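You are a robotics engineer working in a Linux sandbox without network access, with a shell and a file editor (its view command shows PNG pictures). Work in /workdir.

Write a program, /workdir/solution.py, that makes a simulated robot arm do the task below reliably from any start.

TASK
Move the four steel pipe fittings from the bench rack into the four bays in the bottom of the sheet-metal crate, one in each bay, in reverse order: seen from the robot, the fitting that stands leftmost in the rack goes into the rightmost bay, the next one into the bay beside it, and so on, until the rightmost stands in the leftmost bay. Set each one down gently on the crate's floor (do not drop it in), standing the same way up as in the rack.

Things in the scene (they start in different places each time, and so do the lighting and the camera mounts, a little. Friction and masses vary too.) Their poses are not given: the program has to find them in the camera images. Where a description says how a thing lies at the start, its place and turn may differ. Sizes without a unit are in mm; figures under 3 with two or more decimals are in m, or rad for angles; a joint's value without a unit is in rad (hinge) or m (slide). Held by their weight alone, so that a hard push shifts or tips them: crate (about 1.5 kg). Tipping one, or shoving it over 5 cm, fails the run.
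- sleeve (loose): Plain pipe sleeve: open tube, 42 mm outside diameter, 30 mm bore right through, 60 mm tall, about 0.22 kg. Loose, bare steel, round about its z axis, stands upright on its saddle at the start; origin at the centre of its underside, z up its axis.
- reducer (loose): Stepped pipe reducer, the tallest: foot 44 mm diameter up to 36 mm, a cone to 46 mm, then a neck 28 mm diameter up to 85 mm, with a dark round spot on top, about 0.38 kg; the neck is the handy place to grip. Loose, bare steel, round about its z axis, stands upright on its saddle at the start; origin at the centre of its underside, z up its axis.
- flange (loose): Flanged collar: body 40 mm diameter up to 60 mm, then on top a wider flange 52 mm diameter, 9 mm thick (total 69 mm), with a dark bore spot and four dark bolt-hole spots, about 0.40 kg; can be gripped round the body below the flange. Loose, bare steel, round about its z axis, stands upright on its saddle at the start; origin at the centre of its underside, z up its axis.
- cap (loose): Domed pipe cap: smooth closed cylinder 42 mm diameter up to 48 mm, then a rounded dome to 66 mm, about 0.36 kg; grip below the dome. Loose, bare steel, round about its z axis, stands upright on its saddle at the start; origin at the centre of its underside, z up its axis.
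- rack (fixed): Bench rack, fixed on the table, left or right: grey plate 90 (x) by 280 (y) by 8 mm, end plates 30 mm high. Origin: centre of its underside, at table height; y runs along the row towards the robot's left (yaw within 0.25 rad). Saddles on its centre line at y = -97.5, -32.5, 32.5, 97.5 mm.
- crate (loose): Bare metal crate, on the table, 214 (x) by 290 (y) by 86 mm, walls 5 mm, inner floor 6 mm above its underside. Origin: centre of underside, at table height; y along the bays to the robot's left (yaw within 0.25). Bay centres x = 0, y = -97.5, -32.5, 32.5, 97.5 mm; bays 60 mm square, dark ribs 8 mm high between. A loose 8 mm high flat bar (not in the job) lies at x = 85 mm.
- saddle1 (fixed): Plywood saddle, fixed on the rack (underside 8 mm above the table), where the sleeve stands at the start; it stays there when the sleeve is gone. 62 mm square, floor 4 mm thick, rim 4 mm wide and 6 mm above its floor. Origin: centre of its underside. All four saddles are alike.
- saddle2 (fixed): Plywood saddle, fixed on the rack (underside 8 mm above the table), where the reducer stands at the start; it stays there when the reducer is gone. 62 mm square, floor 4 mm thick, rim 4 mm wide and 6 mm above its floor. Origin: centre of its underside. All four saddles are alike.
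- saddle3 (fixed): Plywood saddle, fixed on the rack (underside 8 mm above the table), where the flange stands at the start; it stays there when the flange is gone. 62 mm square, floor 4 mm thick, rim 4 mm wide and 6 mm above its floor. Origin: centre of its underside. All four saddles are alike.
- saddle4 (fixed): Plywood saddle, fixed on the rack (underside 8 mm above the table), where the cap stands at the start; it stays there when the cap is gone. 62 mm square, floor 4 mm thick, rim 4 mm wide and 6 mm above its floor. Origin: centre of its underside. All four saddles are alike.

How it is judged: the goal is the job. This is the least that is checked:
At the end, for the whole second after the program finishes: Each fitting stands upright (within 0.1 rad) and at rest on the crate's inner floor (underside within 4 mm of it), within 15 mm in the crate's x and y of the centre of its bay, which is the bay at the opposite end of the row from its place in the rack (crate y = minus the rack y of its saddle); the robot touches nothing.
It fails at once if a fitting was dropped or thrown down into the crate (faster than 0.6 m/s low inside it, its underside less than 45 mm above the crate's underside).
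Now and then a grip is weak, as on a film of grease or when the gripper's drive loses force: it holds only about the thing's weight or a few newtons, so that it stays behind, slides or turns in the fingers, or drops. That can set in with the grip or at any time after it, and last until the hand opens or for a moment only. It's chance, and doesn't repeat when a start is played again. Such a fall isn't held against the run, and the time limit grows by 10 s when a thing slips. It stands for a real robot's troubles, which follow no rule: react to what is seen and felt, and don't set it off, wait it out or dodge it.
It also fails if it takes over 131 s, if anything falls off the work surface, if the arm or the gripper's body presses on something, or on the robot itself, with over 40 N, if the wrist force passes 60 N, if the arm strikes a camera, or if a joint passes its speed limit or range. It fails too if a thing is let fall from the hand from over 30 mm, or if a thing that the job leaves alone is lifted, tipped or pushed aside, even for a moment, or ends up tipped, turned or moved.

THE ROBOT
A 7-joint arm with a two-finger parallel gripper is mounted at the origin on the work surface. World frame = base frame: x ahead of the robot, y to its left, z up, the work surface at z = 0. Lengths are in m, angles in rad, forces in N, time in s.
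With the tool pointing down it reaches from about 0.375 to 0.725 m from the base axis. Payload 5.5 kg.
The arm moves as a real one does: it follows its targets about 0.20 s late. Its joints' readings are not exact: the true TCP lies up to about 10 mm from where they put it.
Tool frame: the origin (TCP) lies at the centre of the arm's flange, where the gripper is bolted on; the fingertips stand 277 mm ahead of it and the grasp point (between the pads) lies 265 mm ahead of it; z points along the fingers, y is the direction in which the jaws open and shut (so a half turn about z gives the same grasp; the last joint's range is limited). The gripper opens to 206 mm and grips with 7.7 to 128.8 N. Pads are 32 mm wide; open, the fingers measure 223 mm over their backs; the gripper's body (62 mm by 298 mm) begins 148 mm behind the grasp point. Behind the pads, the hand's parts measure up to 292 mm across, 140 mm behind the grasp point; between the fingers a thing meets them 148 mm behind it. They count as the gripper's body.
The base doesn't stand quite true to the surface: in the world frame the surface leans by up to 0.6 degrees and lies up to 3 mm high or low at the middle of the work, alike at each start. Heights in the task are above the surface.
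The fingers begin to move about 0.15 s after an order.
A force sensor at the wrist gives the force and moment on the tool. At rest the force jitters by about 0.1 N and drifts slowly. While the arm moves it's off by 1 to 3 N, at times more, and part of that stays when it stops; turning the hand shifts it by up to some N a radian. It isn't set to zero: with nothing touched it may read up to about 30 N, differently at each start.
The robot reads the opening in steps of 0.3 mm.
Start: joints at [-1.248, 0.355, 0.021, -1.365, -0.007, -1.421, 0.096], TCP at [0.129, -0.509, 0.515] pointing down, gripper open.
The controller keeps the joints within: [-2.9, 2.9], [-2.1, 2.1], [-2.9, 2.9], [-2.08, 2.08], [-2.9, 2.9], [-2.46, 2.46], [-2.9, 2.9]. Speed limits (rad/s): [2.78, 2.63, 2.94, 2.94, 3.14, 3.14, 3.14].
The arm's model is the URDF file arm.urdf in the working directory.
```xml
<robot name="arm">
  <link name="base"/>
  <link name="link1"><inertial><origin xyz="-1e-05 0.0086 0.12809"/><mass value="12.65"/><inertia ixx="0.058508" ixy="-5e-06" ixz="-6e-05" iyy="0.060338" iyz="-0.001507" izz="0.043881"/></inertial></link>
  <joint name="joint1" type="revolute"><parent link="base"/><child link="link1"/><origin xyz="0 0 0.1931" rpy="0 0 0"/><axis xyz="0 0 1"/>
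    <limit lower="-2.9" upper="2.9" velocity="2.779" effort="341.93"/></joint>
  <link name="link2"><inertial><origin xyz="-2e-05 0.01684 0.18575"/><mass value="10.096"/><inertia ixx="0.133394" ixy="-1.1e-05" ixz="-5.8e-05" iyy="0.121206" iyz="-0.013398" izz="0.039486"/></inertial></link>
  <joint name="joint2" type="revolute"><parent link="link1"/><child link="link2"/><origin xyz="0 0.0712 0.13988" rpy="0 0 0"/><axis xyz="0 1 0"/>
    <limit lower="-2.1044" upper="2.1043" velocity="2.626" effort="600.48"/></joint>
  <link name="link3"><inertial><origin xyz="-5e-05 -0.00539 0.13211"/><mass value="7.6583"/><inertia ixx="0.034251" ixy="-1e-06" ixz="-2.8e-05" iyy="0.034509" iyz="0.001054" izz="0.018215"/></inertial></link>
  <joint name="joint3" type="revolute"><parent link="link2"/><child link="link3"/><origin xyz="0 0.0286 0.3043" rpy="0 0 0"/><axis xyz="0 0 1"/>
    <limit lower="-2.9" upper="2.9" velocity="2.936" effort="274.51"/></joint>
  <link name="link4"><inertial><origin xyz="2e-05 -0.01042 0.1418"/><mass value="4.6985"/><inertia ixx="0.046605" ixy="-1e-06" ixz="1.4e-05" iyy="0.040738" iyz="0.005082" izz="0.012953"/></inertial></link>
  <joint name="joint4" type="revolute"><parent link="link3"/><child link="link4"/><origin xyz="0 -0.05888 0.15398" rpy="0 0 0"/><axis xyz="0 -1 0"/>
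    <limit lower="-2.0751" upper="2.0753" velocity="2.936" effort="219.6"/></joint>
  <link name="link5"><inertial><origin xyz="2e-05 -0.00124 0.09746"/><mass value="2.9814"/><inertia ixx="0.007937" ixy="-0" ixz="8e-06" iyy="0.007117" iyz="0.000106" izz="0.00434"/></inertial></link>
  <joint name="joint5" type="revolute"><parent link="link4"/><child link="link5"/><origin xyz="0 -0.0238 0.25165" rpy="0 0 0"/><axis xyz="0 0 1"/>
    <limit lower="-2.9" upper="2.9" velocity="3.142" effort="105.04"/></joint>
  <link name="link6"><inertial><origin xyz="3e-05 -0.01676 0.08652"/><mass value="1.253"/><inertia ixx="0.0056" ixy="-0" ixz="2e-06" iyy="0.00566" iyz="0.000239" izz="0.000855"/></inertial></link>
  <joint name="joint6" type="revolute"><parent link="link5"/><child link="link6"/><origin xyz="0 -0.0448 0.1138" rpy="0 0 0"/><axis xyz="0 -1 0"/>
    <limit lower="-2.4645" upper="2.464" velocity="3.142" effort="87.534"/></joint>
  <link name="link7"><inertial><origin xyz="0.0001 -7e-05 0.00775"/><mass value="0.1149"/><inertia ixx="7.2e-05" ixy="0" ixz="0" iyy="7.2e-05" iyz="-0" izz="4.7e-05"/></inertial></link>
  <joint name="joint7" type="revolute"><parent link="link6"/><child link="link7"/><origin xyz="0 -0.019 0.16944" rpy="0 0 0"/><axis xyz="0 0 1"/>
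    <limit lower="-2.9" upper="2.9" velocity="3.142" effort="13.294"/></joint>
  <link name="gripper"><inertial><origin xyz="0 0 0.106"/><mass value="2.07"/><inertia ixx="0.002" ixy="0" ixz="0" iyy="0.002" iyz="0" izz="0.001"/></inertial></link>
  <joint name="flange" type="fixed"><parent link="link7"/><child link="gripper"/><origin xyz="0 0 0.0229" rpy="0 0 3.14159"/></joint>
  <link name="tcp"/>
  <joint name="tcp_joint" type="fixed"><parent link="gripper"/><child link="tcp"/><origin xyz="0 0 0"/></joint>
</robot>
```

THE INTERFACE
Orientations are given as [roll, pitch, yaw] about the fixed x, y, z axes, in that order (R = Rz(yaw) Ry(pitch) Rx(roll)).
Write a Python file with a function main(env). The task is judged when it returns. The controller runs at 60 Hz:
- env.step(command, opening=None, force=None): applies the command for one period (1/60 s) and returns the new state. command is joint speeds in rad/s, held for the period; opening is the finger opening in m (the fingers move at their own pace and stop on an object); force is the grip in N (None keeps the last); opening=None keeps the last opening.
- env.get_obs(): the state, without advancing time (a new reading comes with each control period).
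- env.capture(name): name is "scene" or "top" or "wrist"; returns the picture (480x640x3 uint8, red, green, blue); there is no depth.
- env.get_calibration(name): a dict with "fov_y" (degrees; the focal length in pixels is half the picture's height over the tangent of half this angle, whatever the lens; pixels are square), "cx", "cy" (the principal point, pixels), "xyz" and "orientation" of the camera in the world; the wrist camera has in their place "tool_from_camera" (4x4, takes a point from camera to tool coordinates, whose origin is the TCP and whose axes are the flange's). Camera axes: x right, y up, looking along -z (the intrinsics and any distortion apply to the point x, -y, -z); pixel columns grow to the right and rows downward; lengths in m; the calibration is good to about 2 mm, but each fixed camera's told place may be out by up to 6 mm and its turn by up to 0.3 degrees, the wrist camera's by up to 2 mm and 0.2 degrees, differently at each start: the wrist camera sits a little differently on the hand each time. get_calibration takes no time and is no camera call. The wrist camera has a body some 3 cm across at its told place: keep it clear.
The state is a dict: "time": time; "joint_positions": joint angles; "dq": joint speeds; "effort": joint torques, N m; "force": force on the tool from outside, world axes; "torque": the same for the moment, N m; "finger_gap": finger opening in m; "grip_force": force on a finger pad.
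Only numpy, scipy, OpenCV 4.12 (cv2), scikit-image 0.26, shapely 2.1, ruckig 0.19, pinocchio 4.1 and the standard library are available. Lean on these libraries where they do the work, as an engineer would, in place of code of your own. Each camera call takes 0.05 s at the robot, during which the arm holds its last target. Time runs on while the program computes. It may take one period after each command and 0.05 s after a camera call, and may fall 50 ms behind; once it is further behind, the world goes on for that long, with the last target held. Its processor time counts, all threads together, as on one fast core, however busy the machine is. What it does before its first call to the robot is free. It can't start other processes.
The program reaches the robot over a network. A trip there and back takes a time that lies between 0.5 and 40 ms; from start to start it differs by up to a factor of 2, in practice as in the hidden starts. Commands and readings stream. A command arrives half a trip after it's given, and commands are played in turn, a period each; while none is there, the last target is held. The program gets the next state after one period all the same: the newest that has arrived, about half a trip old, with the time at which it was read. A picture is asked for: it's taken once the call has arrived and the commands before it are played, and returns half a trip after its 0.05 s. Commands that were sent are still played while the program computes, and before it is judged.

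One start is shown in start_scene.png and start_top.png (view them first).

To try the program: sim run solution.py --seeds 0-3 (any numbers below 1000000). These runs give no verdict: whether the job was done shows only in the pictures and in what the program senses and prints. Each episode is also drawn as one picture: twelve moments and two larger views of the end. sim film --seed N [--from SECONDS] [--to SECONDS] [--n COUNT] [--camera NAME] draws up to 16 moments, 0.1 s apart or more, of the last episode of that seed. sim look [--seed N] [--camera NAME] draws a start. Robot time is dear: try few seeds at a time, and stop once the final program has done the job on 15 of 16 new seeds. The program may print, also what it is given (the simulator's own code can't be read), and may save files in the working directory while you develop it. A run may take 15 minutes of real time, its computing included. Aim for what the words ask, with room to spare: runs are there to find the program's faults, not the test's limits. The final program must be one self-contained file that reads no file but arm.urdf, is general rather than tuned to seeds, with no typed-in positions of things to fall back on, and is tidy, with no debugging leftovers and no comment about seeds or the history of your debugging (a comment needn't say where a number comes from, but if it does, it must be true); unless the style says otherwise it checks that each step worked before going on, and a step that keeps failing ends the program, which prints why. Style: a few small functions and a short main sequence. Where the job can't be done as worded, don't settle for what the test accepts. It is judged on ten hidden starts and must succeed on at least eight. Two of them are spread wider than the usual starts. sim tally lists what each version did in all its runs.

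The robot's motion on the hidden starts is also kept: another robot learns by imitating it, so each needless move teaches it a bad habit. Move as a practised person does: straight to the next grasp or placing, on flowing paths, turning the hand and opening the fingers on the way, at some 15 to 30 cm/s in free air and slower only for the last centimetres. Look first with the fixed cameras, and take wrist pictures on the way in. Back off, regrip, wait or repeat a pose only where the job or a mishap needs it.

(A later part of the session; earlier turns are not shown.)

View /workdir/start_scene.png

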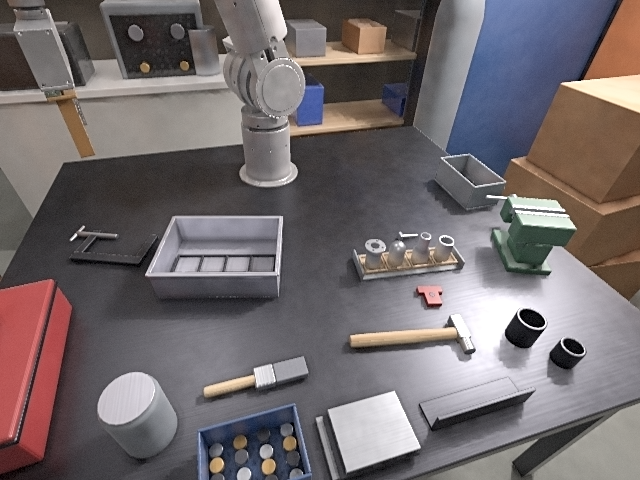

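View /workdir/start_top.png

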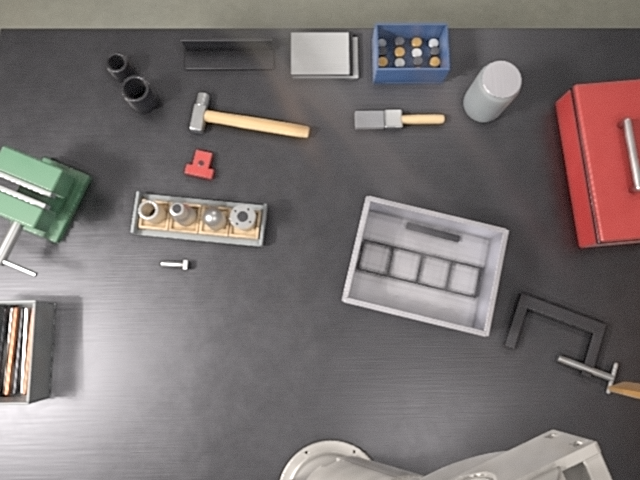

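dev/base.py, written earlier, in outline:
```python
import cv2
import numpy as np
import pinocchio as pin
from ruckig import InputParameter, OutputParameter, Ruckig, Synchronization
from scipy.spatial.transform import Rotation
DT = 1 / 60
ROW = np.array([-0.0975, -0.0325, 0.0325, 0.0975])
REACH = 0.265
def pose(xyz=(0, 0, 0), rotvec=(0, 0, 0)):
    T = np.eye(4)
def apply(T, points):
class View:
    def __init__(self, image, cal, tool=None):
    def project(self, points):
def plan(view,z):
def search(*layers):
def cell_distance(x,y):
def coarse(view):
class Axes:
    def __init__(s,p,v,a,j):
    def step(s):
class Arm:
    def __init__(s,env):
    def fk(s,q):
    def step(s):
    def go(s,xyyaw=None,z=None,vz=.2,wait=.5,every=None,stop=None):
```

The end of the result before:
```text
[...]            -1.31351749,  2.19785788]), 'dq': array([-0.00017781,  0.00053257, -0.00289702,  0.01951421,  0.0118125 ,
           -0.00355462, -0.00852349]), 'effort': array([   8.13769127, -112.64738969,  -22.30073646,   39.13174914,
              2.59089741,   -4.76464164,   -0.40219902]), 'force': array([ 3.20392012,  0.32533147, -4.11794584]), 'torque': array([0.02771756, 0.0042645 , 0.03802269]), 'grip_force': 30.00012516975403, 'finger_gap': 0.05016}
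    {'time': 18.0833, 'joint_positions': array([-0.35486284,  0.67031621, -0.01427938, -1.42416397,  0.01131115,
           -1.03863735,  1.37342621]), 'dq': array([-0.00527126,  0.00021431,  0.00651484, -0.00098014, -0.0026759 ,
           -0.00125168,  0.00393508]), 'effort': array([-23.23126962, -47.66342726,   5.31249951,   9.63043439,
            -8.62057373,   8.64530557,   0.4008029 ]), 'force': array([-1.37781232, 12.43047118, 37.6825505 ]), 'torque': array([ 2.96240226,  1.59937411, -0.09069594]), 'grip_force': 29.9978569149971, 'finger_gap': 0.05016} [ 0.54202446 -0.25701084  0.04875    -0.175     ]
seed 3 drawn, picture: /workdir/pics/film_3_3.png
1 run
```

```bash
cd /workdir; cat > dev/t3.py <<'E'
import sys;sys.path.insert(0,'dev')
from base import *
import pickle
log,pics,r,c=pickle.load(open('data/exp1.pkl','rb'))
for p in pics:print(p['tag'],p['t0'],p['obs']['time'],log[min(p['k'],len(log)-1)][0]['time'])
W=[p for p in pics if p['cam']=='wrist' and p['tag']!='mov']
cv2.imwrite('a.png',np.vstack([np.hstack([p['im'] for p in W[3*j:3*j+3]]) for j in range(3)])[...,::-1])
S=[p for p in pics if p['tag']=='s']
cv2.imwrite('b.png',np.hstack([cv2.resize(p['im'][60:300,380:500],None,fx=4,fy=4,interpolation=cv2.INTER_CUBIC) for p in S])[...,::-1])
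import importlib.util;print(importlib.util.find_spec('matplotlib'))
class E:
    def get_obs(s):return log[0][0]
a=Arm(E())
for i,(o,q,p) in enumerate(log):
    if i%8==0 or (17<o['time']<18.2 and i%2==0):print(f"{o['time']:.2f}",np.round(p[:3]*1e3,1),np.round(apply(a.fk(o['joint_positions']),[0,0,REACH])*1e3,1),np.round(o['force'],1),np.round(o['torque'],2),round(o['finger_gap']*1e3,1),round(o['grip_force'],1))
E
python3 dev/t3.py
```

View /workdir/a.png

View /workdir/b.png

View /workdir/pics/film_3_3.png

```text
top 0.0 0.0583 0.2
scene 0.0 0.1833 0.2
mov 0.6833 0.75 0.7667
mov 1.25 1.3083 1.325
mov 1.8083 1.8667 1.8833
mov 2.3667 2.425 2.4417
mov 2.925 2.9917 3.0083
mov 3.4917 3.5583 3.575
mov 4.0583 4.125 4.1417
rack17 4.9417 5.0 5.0167
rack12 6.1167 6.175 6.25
s 6.1167 6.2333 6.25
mov 6.4333 6.4917 6.5083
mov 6.6917 6.7583 6.775
mov 6.9583 7.025 7.0417
rack5 7.675 7.7417 7.8083
s 7.675 7.7917 7.8083
grip 9.0083 9.0667 9.1417
s 9.0083 9.125 9.1417
lift 10.5417 10.6083 10.6833
s 10.5417 10.6667 10.6833
mov 11.0833 11.15 11.1667
mov 11.5667 11.625 11.6417
mov 12.0417 12.1 12.1167
mov 12.5167 12.575 12.5917
mov 12.9917 13.05 13.0667
mov 13.4667 13.5333 13.55
crate16 14.35 14.4167 14.4333
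crate7 15.7167 15.7833 15.8
touch 18.0833 18.1417 18.1583
after 20.3917 20.45 20.3917
t 20.3917 20.5083 20.3917
None
0.20 [ 129.3 -508.5  250. ] [ 129.2 -508.5  250. ] [ 3.4 -0.1  0.4] [-0.01 -0.03  0.03] 205.7 0.0
0.33 [ 130.6 -505.6  246.6] [ 129.2 -508.5  250. ] [3.3 0.  0.4] [-0.   -0.02  0.03] 205.7 0.0
0.47 [ 137.3 -491.1  230.7] [ 130.3 -509.4  249.4] [ 2.6 -1.9  1.5] [-0.1   0.03  0.02] 184.0 0.0
0.60 [ 150.3 -463.2  205. ] [ 134.1 -503.5  239.8] [ 1.9 -0.8  2.8] [-0.19  0.06  0.01] 150.5 0.0
0.80 [ 165.7 -430.   181.7] [ 149.5 -465.6  206.1] [ 3.6  1.4 -3.4] [ 0.05 -0.13  0.02] 99.5 0.0
0.93 [ 181.1 -396.7  171. ] [ 159.6 -440.6  189.2] [ 2.4 -0.9  0.1] [-0.06  0.    0.02] 85.8 0.0
1.07 [ 196.6 -363.4  170. ] [ 173.2 -415.1  177.3] [ 4.2 -0.3 -1.8] [-0.11 -0.09  0.04] 85.0 0.0
1.20 [ 212.1 -330.   170. ] [ 186.2 -381.4  171.5] [ 2.7 -0.3 -1.2] [-0.    0.01  0.02] 85.0 0.0
1.39 [ 227.6 -296.7  170. ] [ 208.6 -335.5  170.8] [3.  1.4 1.5] [ 0.17 -0.13  0.04] 85.0 0.0
1.52 [ 243.  -263.4  170. ] [ 221.1 -311.2  170.9] [ 2.  -2.7 -0.2] [-0.12  0.    0.04] 85.0 0.0
1.66 [ 258.5 -230.   170. ] [ 235.4 -281.4  170.6] [2.4 0.2 0.8] [-0.06 -0.02  0.01] 85.0 0.0
1.79 [ 274.  -196.7  170. ] [ 250.5 -248.3  170.5] [ 4.3 -1.4  0.7] [-0.01 -0.02  0.02] 85.0 0.0
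1.98 [ 289.4 -163.4  170. ] [ 270.5 -205.5  170.9] [4.5 0.4 0.5] [ 0.08 -0.06  0.05] 85.0 0.0
2.12 [ 304.9 -130.   170. ] [ 282.  -181.9  171.1] [ 1.3 -1.6  1.3] [-0.15  0.03  0.03] 85.0 0.0
2.25 [320.4 -96.7 170. ] [ 297.7 -151.3  171.5] [4.1 0.1 1. ] [-0.03 -0.01  0.02] 85.0 0.0
2.44 [335.9 -63.4 170. ] [ 322.9 -104.   172.9] [ 3.7 -1.   1.4] [ 0.04 -0.09  0.02] 85.0 0.0
2.58 [351.3 -30.  170. ] [334.  -76.3 173. ] [ 2.5 -0.6 -1.1] [-0.01  0.03  0.04] 85.0 0.0
2.71 [366.8   3.3 170. ] [345.5 -49.3 173.3] [ 3.4 -1.4 -0.8] [-0.11  0.04  0.02] 85.0 0.0
2.84 [382.3  36.6 170. ] [361.4 -15.8 173.5] [ 4.4 -0.2  0.7] [-0.01 -0.    0.05] 85.0 0.0
3.04 [397.8  70.  170. ] [386.7  34.2 173.7] [ 3.2 -0.  -0.3] [ 0.15 -0.12  0.02] 85.0 0.0
3.17 [413.2 103.3 170. ] [398.2  59.  173.7] [ 2.4  0.7 -0.8] [-0.08  0.04  0.04] 85.0 0.0
3.31 [428.7 136.6 170. ] [410.5  85.6 173.8] [ 3.7 -2.3  0.3] [-0.13  0.04  0.02] 85.0 0.0
3.44 [444.2 170.  170. ] [426.2 118.7 174.3] [1.3 0.4 0.6] [-0.04 -0.01  0.03] 85.0 0.0
3.64 [459.6 203.3 170. ] [448.6 167.9 174.4] [5.1 1.  1.1] [ 0.16 -0.12  0.06] 85.0 0.0
3.77 [475.1 236.6 170. ] [458.2 190.9 174.2] [ 3.4 -1.5  0.9] [-0.2   0.09  0.02] 85.0 0.0
3.91 [490.6 270.  170. ] [471.6 220.8 174.7] [3.8 0.7 1. ] [-0.11  0.01  0.03] 85.0 0.0
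4.04 [505.4 301.9 170. ] [486.9 256.4 175.3] [ 4.6 -0.8  0.3] [-0.01 -0.01  0.03] 85.0 0.0
4.24 [515.6 323.8 170. ] [507.3 302.7 175.2] [ 5.5  1.5 -0.2] [ 0.14 -0.13  0.03] 85.0 0.0
4.38 [519.3 331.9 170. ] [514.1 319.6 174.6] [ 3.5 -0.4 -0.1] [-0.05 -0.01  0.01] 85.0 0.0
4.51 [519.6 332.4 170. ] [520.7 332.8 174.9] [ 3.9  2.  -0.2] [ 0.13 -0.07  0.02] 85.0 0.0
4.64 [519.6 332.4 170. ] [524.2 333.6 174.5] [3.7 0.5 0.5] [-0.04 -0.12  0.02] 85.0 0.0
4.78 [519.6 332.4 170. ] [523.2 332.7 173.4] [ 2.8 -0.2 -0.2] [-0.07  0.01  0.03] 85.0 0.0
4.91 [519.6 332.4 170. ] [523.  333.4 173.2] [ 3.1  0.5 -0.1] [-0.04 -0.02  0.02] 85.0 0.0
5.10 [519.6 332.4 169. ] [523.1 334.3 173. ] [ 3.4 -0.4  0.2] [-0.05 -0.05  0.03] 85.0 0.0
5.23 [519.6 332.4 158.5] [522.4 334.3 172.2] [ 3.4 -0.5  0.7] [ 0.   -0.06  0.02] 85.0 0.0
5.37 [519.6 332.4 139.9] [523.4 334.7 167.8] [ 4.4 -0.1  2.3] [-0.04 -0.02  0.03] 85.0 0.0
5.50 [519.6 332.4 127. ] [525.1 335.8 153.2] [ 3.6 -0.2  0.3] [-0.03 -0.09  0.02] 85.0 0.0
5.63 [519.6 332.4 125. ] [521.3 333.5 135. ] [ 3.1 -0.3 -1. ] [-0.07 -0.    0.01] 85.0 0.0
5.77 [519.6 332.4 125. ] [520.9 333.5 127.9] [3.6 0.1 0.2] [-0.02 -0.08  0.03] 85.0 0.0
5.90 [519.6 332.4 125. ] [521.  333.5 126.9] [ 2.9 -0.1 -0. ] [-0.07 -0.02  0.04] 85.0 0.0
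6.03 [519.6 332.4 125. ] [522.  334.  127.5] [ 3.1 -0.1  0.3] [-0.04 -0.04  0.04] 85.0 0.0
6.28 [519.6 332.4 124.9] [523.1 334.8 127.8] [3.4 0.1 0.2] [-0.06 -0.03  0.03] 85.0 0.0
6.42 [519.6 332.4 119. ] [522.8 334.9 127.5] [ 3.2 -0.   0.3] [-0.06  0.02  0.05] 85.0 0.0
6.61 [519.6 332.4  99.8] [525.4 336.4 123.8] [ 3.8 -0.1  1.9] [-0.07 -0.03  0.02] 85.0 0.0
6.81 [519.6 332.4  74. ] [525.6 336.8 102.3] [ 4.6  0.5 -0.3] [ 0.01 -0.09  0.03] 85.0 0.0
6.94 [519.6 332.4  55.4] [522.2 334.3  83.2] [ 2.9  0.  -0. ] [-0.08  0.03  0.01] 85.0 0.0
7.14 [519.6 332.4  50.1] [522.4 334.4  60.3] [ 4.2 -0.3 -2.4] [-0.05 -0.01  0.03] 85.0 0.0
7.28 [519.6 332.4  50. ] [522.8 334.9  54.5] [ 3.2 -0.1 -0.7] [-0.04 -0.02  0.03] 85.0 0.0
7.41 [519.6 332.4  50. ] [523.5 335.2  53.5] [ 3.3 -0.  -0.1] [-0.03 -0.04  0.03] 85.0 0.0
7.54 [519.6 332.4  50. ] [523.1 334.8  53. ] [ 3.6 -0.3  0.1] [-0.03 -0.03  0.03] 85.0 0.0
7.67 [519.6 332.4  50. ] [522.2 334.3  52.1] [ 3.3 -0.4  0.3] [-0.04 -0.04  0.02] 85.0 0.0
7.92 [519.6 332.4  50. ] [522.7 334.6  52. ] [ 3.1 -0.3  0.5] [-0.02 -0.03  0.01] 85.0 0.0
8.06 [519.6 332.4  50. ] [523.3 335.2  52.4] [4.  0.2 1. ] [-0.05  0.61  0.01] 67.3 2.3
8.19 [519.6 332.4  50. ] [523.4 335.3  52.4] [2.3 0.1 0.3] [0.18 0.3  0.02] 50.2 30.0
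8.32 [519.6 332.4  50. ] [523.5 335.4  52.4] [ 1.7 -0.3  0.4] [-0.08  0.42  0.01] 50.2 30.0
8.46 [519.6 332.4  50. ] [523.6 335.4  52.4] [ 1.9 -0.4 -0.1] [-0.09  0.36  0.02] 50.2 30.0
8.59 [519.6 332.4  50. ] [523.8 335.5  52.4] [ 2.2 -0.4 -1.1] [-0.11  0.3   0.03] 50.2 30.0
8.72 [519.6 332.4  50. ] [523.9 335.5  52.4] [ 2.2 -0.5 -1.3] [-0.16  0.34  0.02] 50.2 30.0
8.86 [519.6 332.4  50. ] [523.9 335.6  52.4] [ 1.6 -1.  -1.2] [-0.25  0.51  0.01] 50.2 30.0
8.99 [519.6 332.4  50. ] [523.9 335.6  52.4] [ 1.1 -1.1 -0.8] [-0.32  0.72  0.01] 50.2 30.0
9.24 [519.6 332.4  51.6] [523.9 335.5  52.5] [ 3.1 -0.3 -4.2] [-0.07 -0.01  0.03] 50.2 30.0
9.38 [519.6 332.4  64. ] [523.2 335.1  52.9] [ 2.8  0.3 -5. ] [ 0.03 -0.03  0.04] 50.2 30.0
9.51 [519.6 332.4  88.3] [520.9 333.4  56.9] [ 3.9 -1.  -6.9] [-0.04  0.01  0.01] 50.2 30.0
9.64 [519.6 332.4 115. ] [521.1 333.2  75.7] [ 2.5  0.7 -5.5] [0.01 0.01 0.02] 50.2 30.0
9.78 [519.6 332.4 140.7] [523.2 333.8 102.8] [ 3.2  0.5 -3.8] [ 0.03 -0.03  0.01] 50.2 30.0
9.91 [519.6 332.4 156.6] [524.  333.5 129.3] [ 3.9 -0.3 -2.7] [-0.01  0.01  0.04] 50.2 30.0
10.04 [519.6 332.4 160. ] [524.9 334.1 150.5] [ 3.4  0.9 -3.4] [-0.03 -0.02  0.03] 50.2 30.0
10.18 [519.6 332.4 160. ] [524.4 335.3 159.9] [ 3.   0.3 -3.3] [ 0.06 -0.02  0.04] 50.2 30.0
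10.31 [519.6 332.4 160. ] [522.1 334.7 160.8] [ 2.6 -0.8 -4.5] [-0.02  0.03  0.02] 50.2 30.0
10.44 [519.6 332.4 160. ] [521.4 335.1 161.1] [ 2.5 -0.5 -5.3] [-0.02  0.01  0.02] 50.2 30.0
10.70 [519.6 332.4 160. ] [523.  334.9 162.6] [ 3.6 -0.3 -4.9] [-0.03 -0.01  0.04] 50.2 30.0
10.83 [519.7 328.6 160. ] [523.5 333.7 162.9] [ 3.3 -0.1 -4.6] [-0.05 -0.02  0.03] 50.2 30.0
10.97 [520.4 312.2 160. ] [523.4 333.2 163.2] [ 3.8  0.7 -4.9] [ 0.1  -0.07  0.03] 50.2 30.0
11.17 [521.5 283.1 160. ] [521.9 316.4 163.4] [ 2.9  2.6 -5.7] [ 0.34 -0.03  0.02] 50.2 30.0
11.30 [522.7 249.8 160. ] [522.4 291.4 162.8] [ 2.2 -0.8 -6.2] [-0.07  0.09  0.02] 50.2 30.0
11.43 [524.  216.5 160. ] [525.8 267.2 163.1] [ 3.7  2.  -3.6] [ 0.23 -0.06  0.04] 50.2 30.0
11.57 [525.3 183.2 160. ] [527.2 234.3 163.1] [ 2.4  1.3 -3.9] [0.01 0.02 0.03] 50.2 30.0
11.76 [526.5 149.8 160. ] [528.6 190.1 163.1] [ 3.3 -1.3 -5.3] [-0.2   0.04  0.01] 50.2 30.0
11.89 [527.8 116.5 160. ] [530.7 167.  163.1] [ 5.4  1.8 -4.2] [ 0.23 -0.02  0.04] 50.2 30.0
12.03 [529.1  83.2 160. ] [531.7 135.5 162.9] [ 4.1 -0.3 -5.5] [0.04 0.   0.01] 50.2 30.0
12.22 [530.3  49.8 160. ] [533.2  89.9 163. ] [ 2.2 -2.4 -3.2] [-0.24  0.03  0.02] 50.2 30.0
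12.35 [531.6  16.5 160. ] [534.5  65.7 162.9] [ 3.7  1.7 -4.6] [0.2  0.01 0.04] 50.2 30.0
12.48 [532.9 -16.8 160. ] [535.8  34.9 162.9] [ 4.  -0.2 -4.6] [0.07 0.01 0.02] 50.2 30.0
12.68 [534.2 -50.2 160. ] [536.2 -11.7 163.2] [ 3.8 -0.7 -4.2] [-0.26 -0.02  0.02] 50.2 30.0
12.81 [535.4 -83.5 160. ] [536.9 -36.1 164. ] [ 2.9  1.3 -4.1] [0.22 0.09 0.04] 50.2 30.0
12.94 [ 536.7 -116.8  160. ] [540.7 -66.5 165. ] [ 5.9  1.7 -4.1] [ 0.11 -0.08  0.03] 50.2 30.0
13.13 [ 538.  -150.2  160. ] [ 541.9 -114.9  165.3] [ 3.5 -2.1 -3.4] [-0.3   0.02  0.01] 50.2 30.0
13.27 [ 539.2 -183.5  160. ] [ 541.6 -141.1  165.3] [ 1.6 -0.6 -5.8] [0.14 0.08 0.  ] 50.2 30.0
13.40 [ 540.5 -216.5  160. ] [ 542.5 -170.1  165.5] [ 2.  -0.5 -3.4] [0.11 0.07 0.03] 50.2 30.0
13.60 [ 541.5 -242.7  160. ] [ 545.1 -216.7  165.5] [ 3.2 -3.5 -7.5] [-0.28  0.01  0.02] 50.2 30.0
13.73 [ 542.  -255.2  160. ] [ 544.5 -237.   165. ] [ 2.7 -2.  -4.7] [-0.06  0.1   0.03] 50.2 30.0
13.87 [ 542. -257.  160.] [ 545.7 -249.9  163.8] [ 2.8 -2.2 -4.6] [-0.1  -0.02  0.02] 50.2 30.0
14.00 [ 542. -257.  160.] [ 546.4 -256.4  162.9] [ 3.1 -0.7 -4.4] [-0.12 -0.03  0.02] 50.2 30.0
14.13 [ 542. -257.  160.] [ 545.8 -257.1  162.6] [ 2.9  0.1 -4.6] [0.03 0.05 0.01] 50.2 30.0
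14.27 [ 542. -257.  160.] [ 546.1 -257.1  162.4] [ 3.1  0.3 -4.8] [ 0.08 -0.02  0.03] 50.2 30.0
14.47 [ 542.  -257.   159.9] [ 546.1 -257.9  162.2] [ 3.4 -0.1 -4.6] [ 0.04 -0.01  0.04] 50.2 30.0
14.60 [ 542. -257.  154.] [ 546.1 -258.4  162.1] [ 3.  -0.2 -4.7] [0.04 0.   0.02] 50.2 30.0
14.73 [ 542.  -257.   134.7] [ 546.1 -258.5  161. ] [ 1.9  0.8 -2.7] [0.12 0.16 0.02] 50.2 30.0
14.87 [ 542.  -257.   108.3] [ 548.3 -259.7  149.6] [ 2.9 -0.9 -2.1] [ 0.01 -0.11  0.03] 50.2 30.0
15.00 [ 542.  -257.    85.6] [ 546.1 -259.5  125.5] [ 3.1  0.1 -5.1] [0.06 0.03 0.02] 50.2 30.0
15.13 [ 542.  -257.    75.8] [ 544.4 -259.5  100.6] [ 3.5  1.  -5. ] [ 0.04 -0.02  0.02] 50.2 30.0
15.27 [ 542. -257.   75.] [ 543.4 -259.6   84.3] [ 2.3 -0.9 -6.6] [0.02 0.04 0.03] 50.2 30.0
15.40 [ 542. -257.   75.] [ 545.1 -259.7   79.5] [ 3.6  0.5 -5.8] [ 0.08 -0.01  0.02] 50.2 30.0
15.53 [ 542. -257.   75.] [ 546.7 -260.2   79.3] [ 3.7 -0.9 -4.4] [-0.01 -0.01  0.03] 50.2 30.0
15.67 [ 542. -257.   75.] [ 546.9 -258.7   78.4] [ 4.1  0.4 -4.4] [ 0.09 -0.01  0.05] 50.2 30.0
15.87 [ 542.  -257.    74.5] [ 546.7 -257.5   77.4] [ 3.6 -0.2 -4.8] [ 0.06 -0.    0.02] 50.2 30.0
16.00 [ 542.  -257.    72.5] [ 546.8 -257.6   77. ] [ 3.7 -0.5 -4.4] [0.02 0.01 0.02] 50.2 30.0
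16.13 [ 542.  -257.    70.5] [ 546.9 -258.1   76.3] [ 3.3 -0.4 -4.6] [ 0.01 -0.    0.04] 50.2 30.0
16.27 [ 542.  -257.    68.5] [ 546.8 -258.4   74.8] [ 3.4 -0.1 -3.8] [ 0.03 -0.01  0.04] 50.2 30.0
16.40 [ 542.  -257.    66.5] [ 546.5 -258.5   72.4] [ 2.7 -0.5 -4.5] [0.04 0.02 0.04] 50.2 30.0
16.53 [ 542.  -257.    64.5] [ 546.4 -258.6   70. ] [ 3.2 -0.3 -4.7] [0.04 0.01 0.03] 50.2 30.0
16.67 [ 542.  -257.    62.5] [ 546.4 -258.7   68. ] [ 3.1 -0.4 -4.3] [ 0.04 -0.    0.03] 50.2 30.0
16.80 [ 542.  -257.    60.5] [ 546.4 -258.7   66. ] [ 3.5  0.  -5.1] [ 0.04 -0.01  0.03] 50.2 30.0
16.93 [ 542.  -257.    58.5] [ 546.4 -258.7   64. ] [ 3.2  0.7 -4.3] [0.05 0.01 0.02] 50.2 30.0
17.03 [ 542. -257.   57.] [ 546.4 -258.7   62.5] [ 3.4  0.  -4.1] [ 0.03 -0.02  0.02] 50.2 30.0
17.07 [ 542.  -257.    56.5] [ 546.4 -258.7   62. ] [ 3.2  0.2 -4.3] [0.05 0.01 0.02] 50.2 30.0
17.10 [ 542. -257.   56.] [ 546.4 -258.7   61.5] [ 3.5  0.2 -4.4] [0.06 0.   0.04] 50.2 30.0
17.13 [ 542.  -257.    55.5] [ 546.4 -258.7   61. ] [ 3.4 -0.  -4.8] [0.06 0.01 0.02] 50.2 30.0
17.17 [ 542. -257.   55.] [ 546.4 -258.7   60.5] [ 3.7  0.2 -5.1] [ 0.04 -0.02  0.03] 50.2 30.0
17.20 [ 542.  -257.    54.5] [ 546.4 -258.7   60. ] [ 3.7  0.2 -4.6] [ 0.04 -0.01  0.02] 50.2 30.0
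17.23 [ 542. -257.   54.] [ 546.4 -258.7   59.5] [ 3.6 -0.4 -4.8] [ 0.04 -0.    0.03] 50.2 30.0
17.27 [ 542.  -257.    53.5] [ 546.4 -258.7   59. ] [ 3.7 -0.3 -5.2] [ 0.07 -0.    0.04] 50.2 30.0
17.30 [ 542. -257.   53.] [ 546.4 -258.7   58.5] [ 3.6 -0.3 -5. ] [ 0.05 -0.02  0.03] 50.2 30.0
17.33 [ 542.  -257.    52.5] [ 546.4 -258.7   58. ] [ 3.4 -0.4 -4.7] [ 0.05 -0.    0.02] 50.2 30.0
17.37 [ 542. -257.   52.] [ 546.4 -258.8   57.5] [ 3.4 -0.5 -4.8] [0.06 0.01 0.02] 50.2 30.0
17.40 [ 542.  -257.    51.5] [ 546.4 -258.7   57. ] [ 3.2 -0.2 -4.9] [ 0.06 -0.01  0.03] 50.2 30.0
17.43 [ 542. -257.   51.] [ 546.4 -258.7   56.5] [ 3.  -0.2 -4.6] [ 0.05 -0.01  0.02] 50.2 30.0
17.47 [ 542.  -257.    50.5] [ 546.4 -258.8   56. ] [ 3.5 -0.3 -4.9] [ 0.06 -0.01  0.01] 50.2 30.0
17.50 [ 542. -257.   50.] [ 546.4 -258.8   55.5] [ 3.2 -0.2 -4.9] [0.04 0.02 0.03] 50.2 30.0
17.53 [ 542.  -257.    49.5] [ 546.4 -258.8   55. ] [ 3.1 -0.4 -4.9] [0.04 0.01 0.02] 50.2 30.0
17.57 [ 542. -257.   49.] [ 546.4 -258.8   54.5] [ 3.2  0.1 -4.7] [0.04 0.01 0.03] 50.2 30.0
17.60 [ 542.  -257.    48.5] [ 546.5 -258.7   54. ] [3.9 2.1 3.8] [ 0.42 -0.13  0.03] 50.2 30.0
17.63 [ 542.  -257.    48.1] [ 546.7 -258.7   53.7] [ 3.4  3.7 11.8] [0.91 0.09 0.02] 50.2 30.0
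17.67 [ 542.  -257.    48.1] [ 546.9 -258.6   53.5] [ 2.8  5.  17. ] [1.28 0.27 0.  ] 50.2 30.0
17.70 [ 542.  -257.    48.3] [ 547.1 -258.6   53.3] [ 2.2  6.7 20.9] [ 1.54  0.61 -0.02] 50.2 30.0
17.73 [ 542.  -257.    48.6] [ 547.3 -258.5   53.1] [ 0.9  8.4 25.9] [ 1.96  0.95 -0.03] 50.2 30.0
17.77 [ 542.  -257.    48.7] [ 547.4 -258.3   53. ] [ 0.5  9.6 29.7] [ 2.27  1.09 -0.06] 50.2 30.0
17.80 [ 542.  -257.    48.8] [ 547.4 -258.2   53. ] [-0.2 10.  31. ] [ 2.38  1.21 -0.06] 50.2 30.0
17.83 [ 542.  -257.    48.8] [ 547.5 -258.1   52.9] [-0.6 10.5 31.6] [ 2.43  1.28 -0.06] 50.2 30.0
17.87 [ 542.  -257.    48.8] [ 547.5 -257.9   52.9] [-0.8 10.7 31.7] [ 2.45  1.33 -0.06] 50.2 30.0
17.90 [ 542.  -257.    48.8] [ 547.5 -257.9   52.8] [-0.7 10.6 32.5] [ 2.53  1.34 -0.06] 50.2 30.0
17.93 [ 542.  -257.    48.8] [ 547.5 -257.9   52.8] [-0.7 10.9 33.2] [ 2.57  1.39 -0.05] 50.2 30.0
17.97 [ 542.  -257.    48.8] [ 547.6 -257.8   52.8] [-0.9 11.  33.7] [ 2.61  1.49 -0.08] 50.2 30.0
18.00 [ 542.  -257.    48.8] [ 547.6 -257.8   52.8] [-1.  11.4 34.7] [ 2.7   1.5  -0.08] 50.2 30.0
18.03 [ 542.  -257.    48.8] [ 547.6 -257.8   52.7] [-1.1 11.8 36. ] [ 2.8   1.53 -0.07] 50.2 30.0
18.07 [ 542.  -257.    48.8] [ 547.6 -257.8   52.7] [-1.4 12.1 37.3] [ 2.92  1.56 -0.07] 50.2 30.0
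18.16 [ 542.  -257.    48.8] [ 547.6 -257.8   52.7] [-1.8 13.  39.9] [ 3.15  1.76 -0.1 ] 50.2 30.0
18.19 [ 542.  -257.    48.8] [ 547.7 -257.8   52.7] [-1.8 13.3 40.4] [ 3.21  1.8  -0.08] 50.2 30.0
18.32 [ 542.  -257.    48.8] [ 547.9 -258.1   52.4] [ 2.7  1.2 -1. ] [0.12 0.14 0.03] 52.0 0.0
18.46 [ 542.  -257.    48.8] [ 546.9 -259.    51.5] [ 3.2  0.1 -0.2] [-0.01  0.01  0.02] 78.4 0.0
18.59 [ 542.  -257.    48.8] [ 546.4 -259.    51.2] [ 3.6 -0.3  0.1] [-0.02 -0.02  0.03] 84.5 0.0
18.73 [ 542.  -257.    48.8] [ 546.6 -258.9   51.2] [ 3.7 -0.1 -0. ] [-0.02 -0.03  0.04] 85.0 0.0
18.86 [ 542.  -257.    48.8] [ 546.7 -258.9   51.1] [ 3.6 -0.   0. ] [ 0.   -0.04  0.03] 85.0 0.0
18.99 [ 542.  -257.    48.8] [ 546.5 -258.8   51. ] [ 3.6 -0.1  0.1] [-0.02 -0.03  0.05] 85.0 0.0
19.12 [ 542.  -257.    53.3] [ 546.3 -258.7   50.8] [ 3.3 -0.1 -0. ] [ 0.   -0.    0.01] 85.0 0.0
19.26 [ 542. -257.   71.] [ 545.9 -258.6   50.8] [ 4.8 -0.8 -0.4] [-0.08 -0.18  0.03] 85.0 0.0
19.39 [ 542.  -257.    97.1] [ 541.2 -256.7   59.6] [ 2.8 -0.4 -2.9] [0.05 0.06 0.02] 85.0 0.0
19.52 [ 542.  -257.   123.7] [ 544.3 -258.    84.3] [ 6.2 -1.1 -0.6] [-0.04 -0.06  0.04] 85.0 0.0
19.66 [ 542.  -257.   147.4] [ 545.9 -258.6  111.4] [ 3.8 -0.   1.6] [-0.03 -0.03  0.04] 85.0 0.0
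19.79 [ 542.  -257.   158.8] [ 546.4 -258.8  136.5] [ 5.1 -2.   1.2] [ 0.01 -0.02  0.01] 85.0 0.0
19.93 [ 542. -257.  160.] [ 547.5 -259.2  154.3] [ 2.4 -1.   2.1] [-0.02 -0.03  0.03] 85.0 0.0
20.06 [ 542. -257.  160.] [ 546.6 -258.9  160.4] [3.3 0.1 0.7] [-0.02 -0.01  0.02] 85.0 0.0
20.19 [ 542. -257.  160.] [ 544.8 -258.2  160.7] [ 3.2 -0.3 -0.1] [-0.02 -0.    0.02] 85.0 0.0
20.32 [ 542. -257.  160.] [ 545.  -258.3  161.2] [ 3.2 -0.   0. ] [-0.   -0.05  0.04] 85.0 0.0
```

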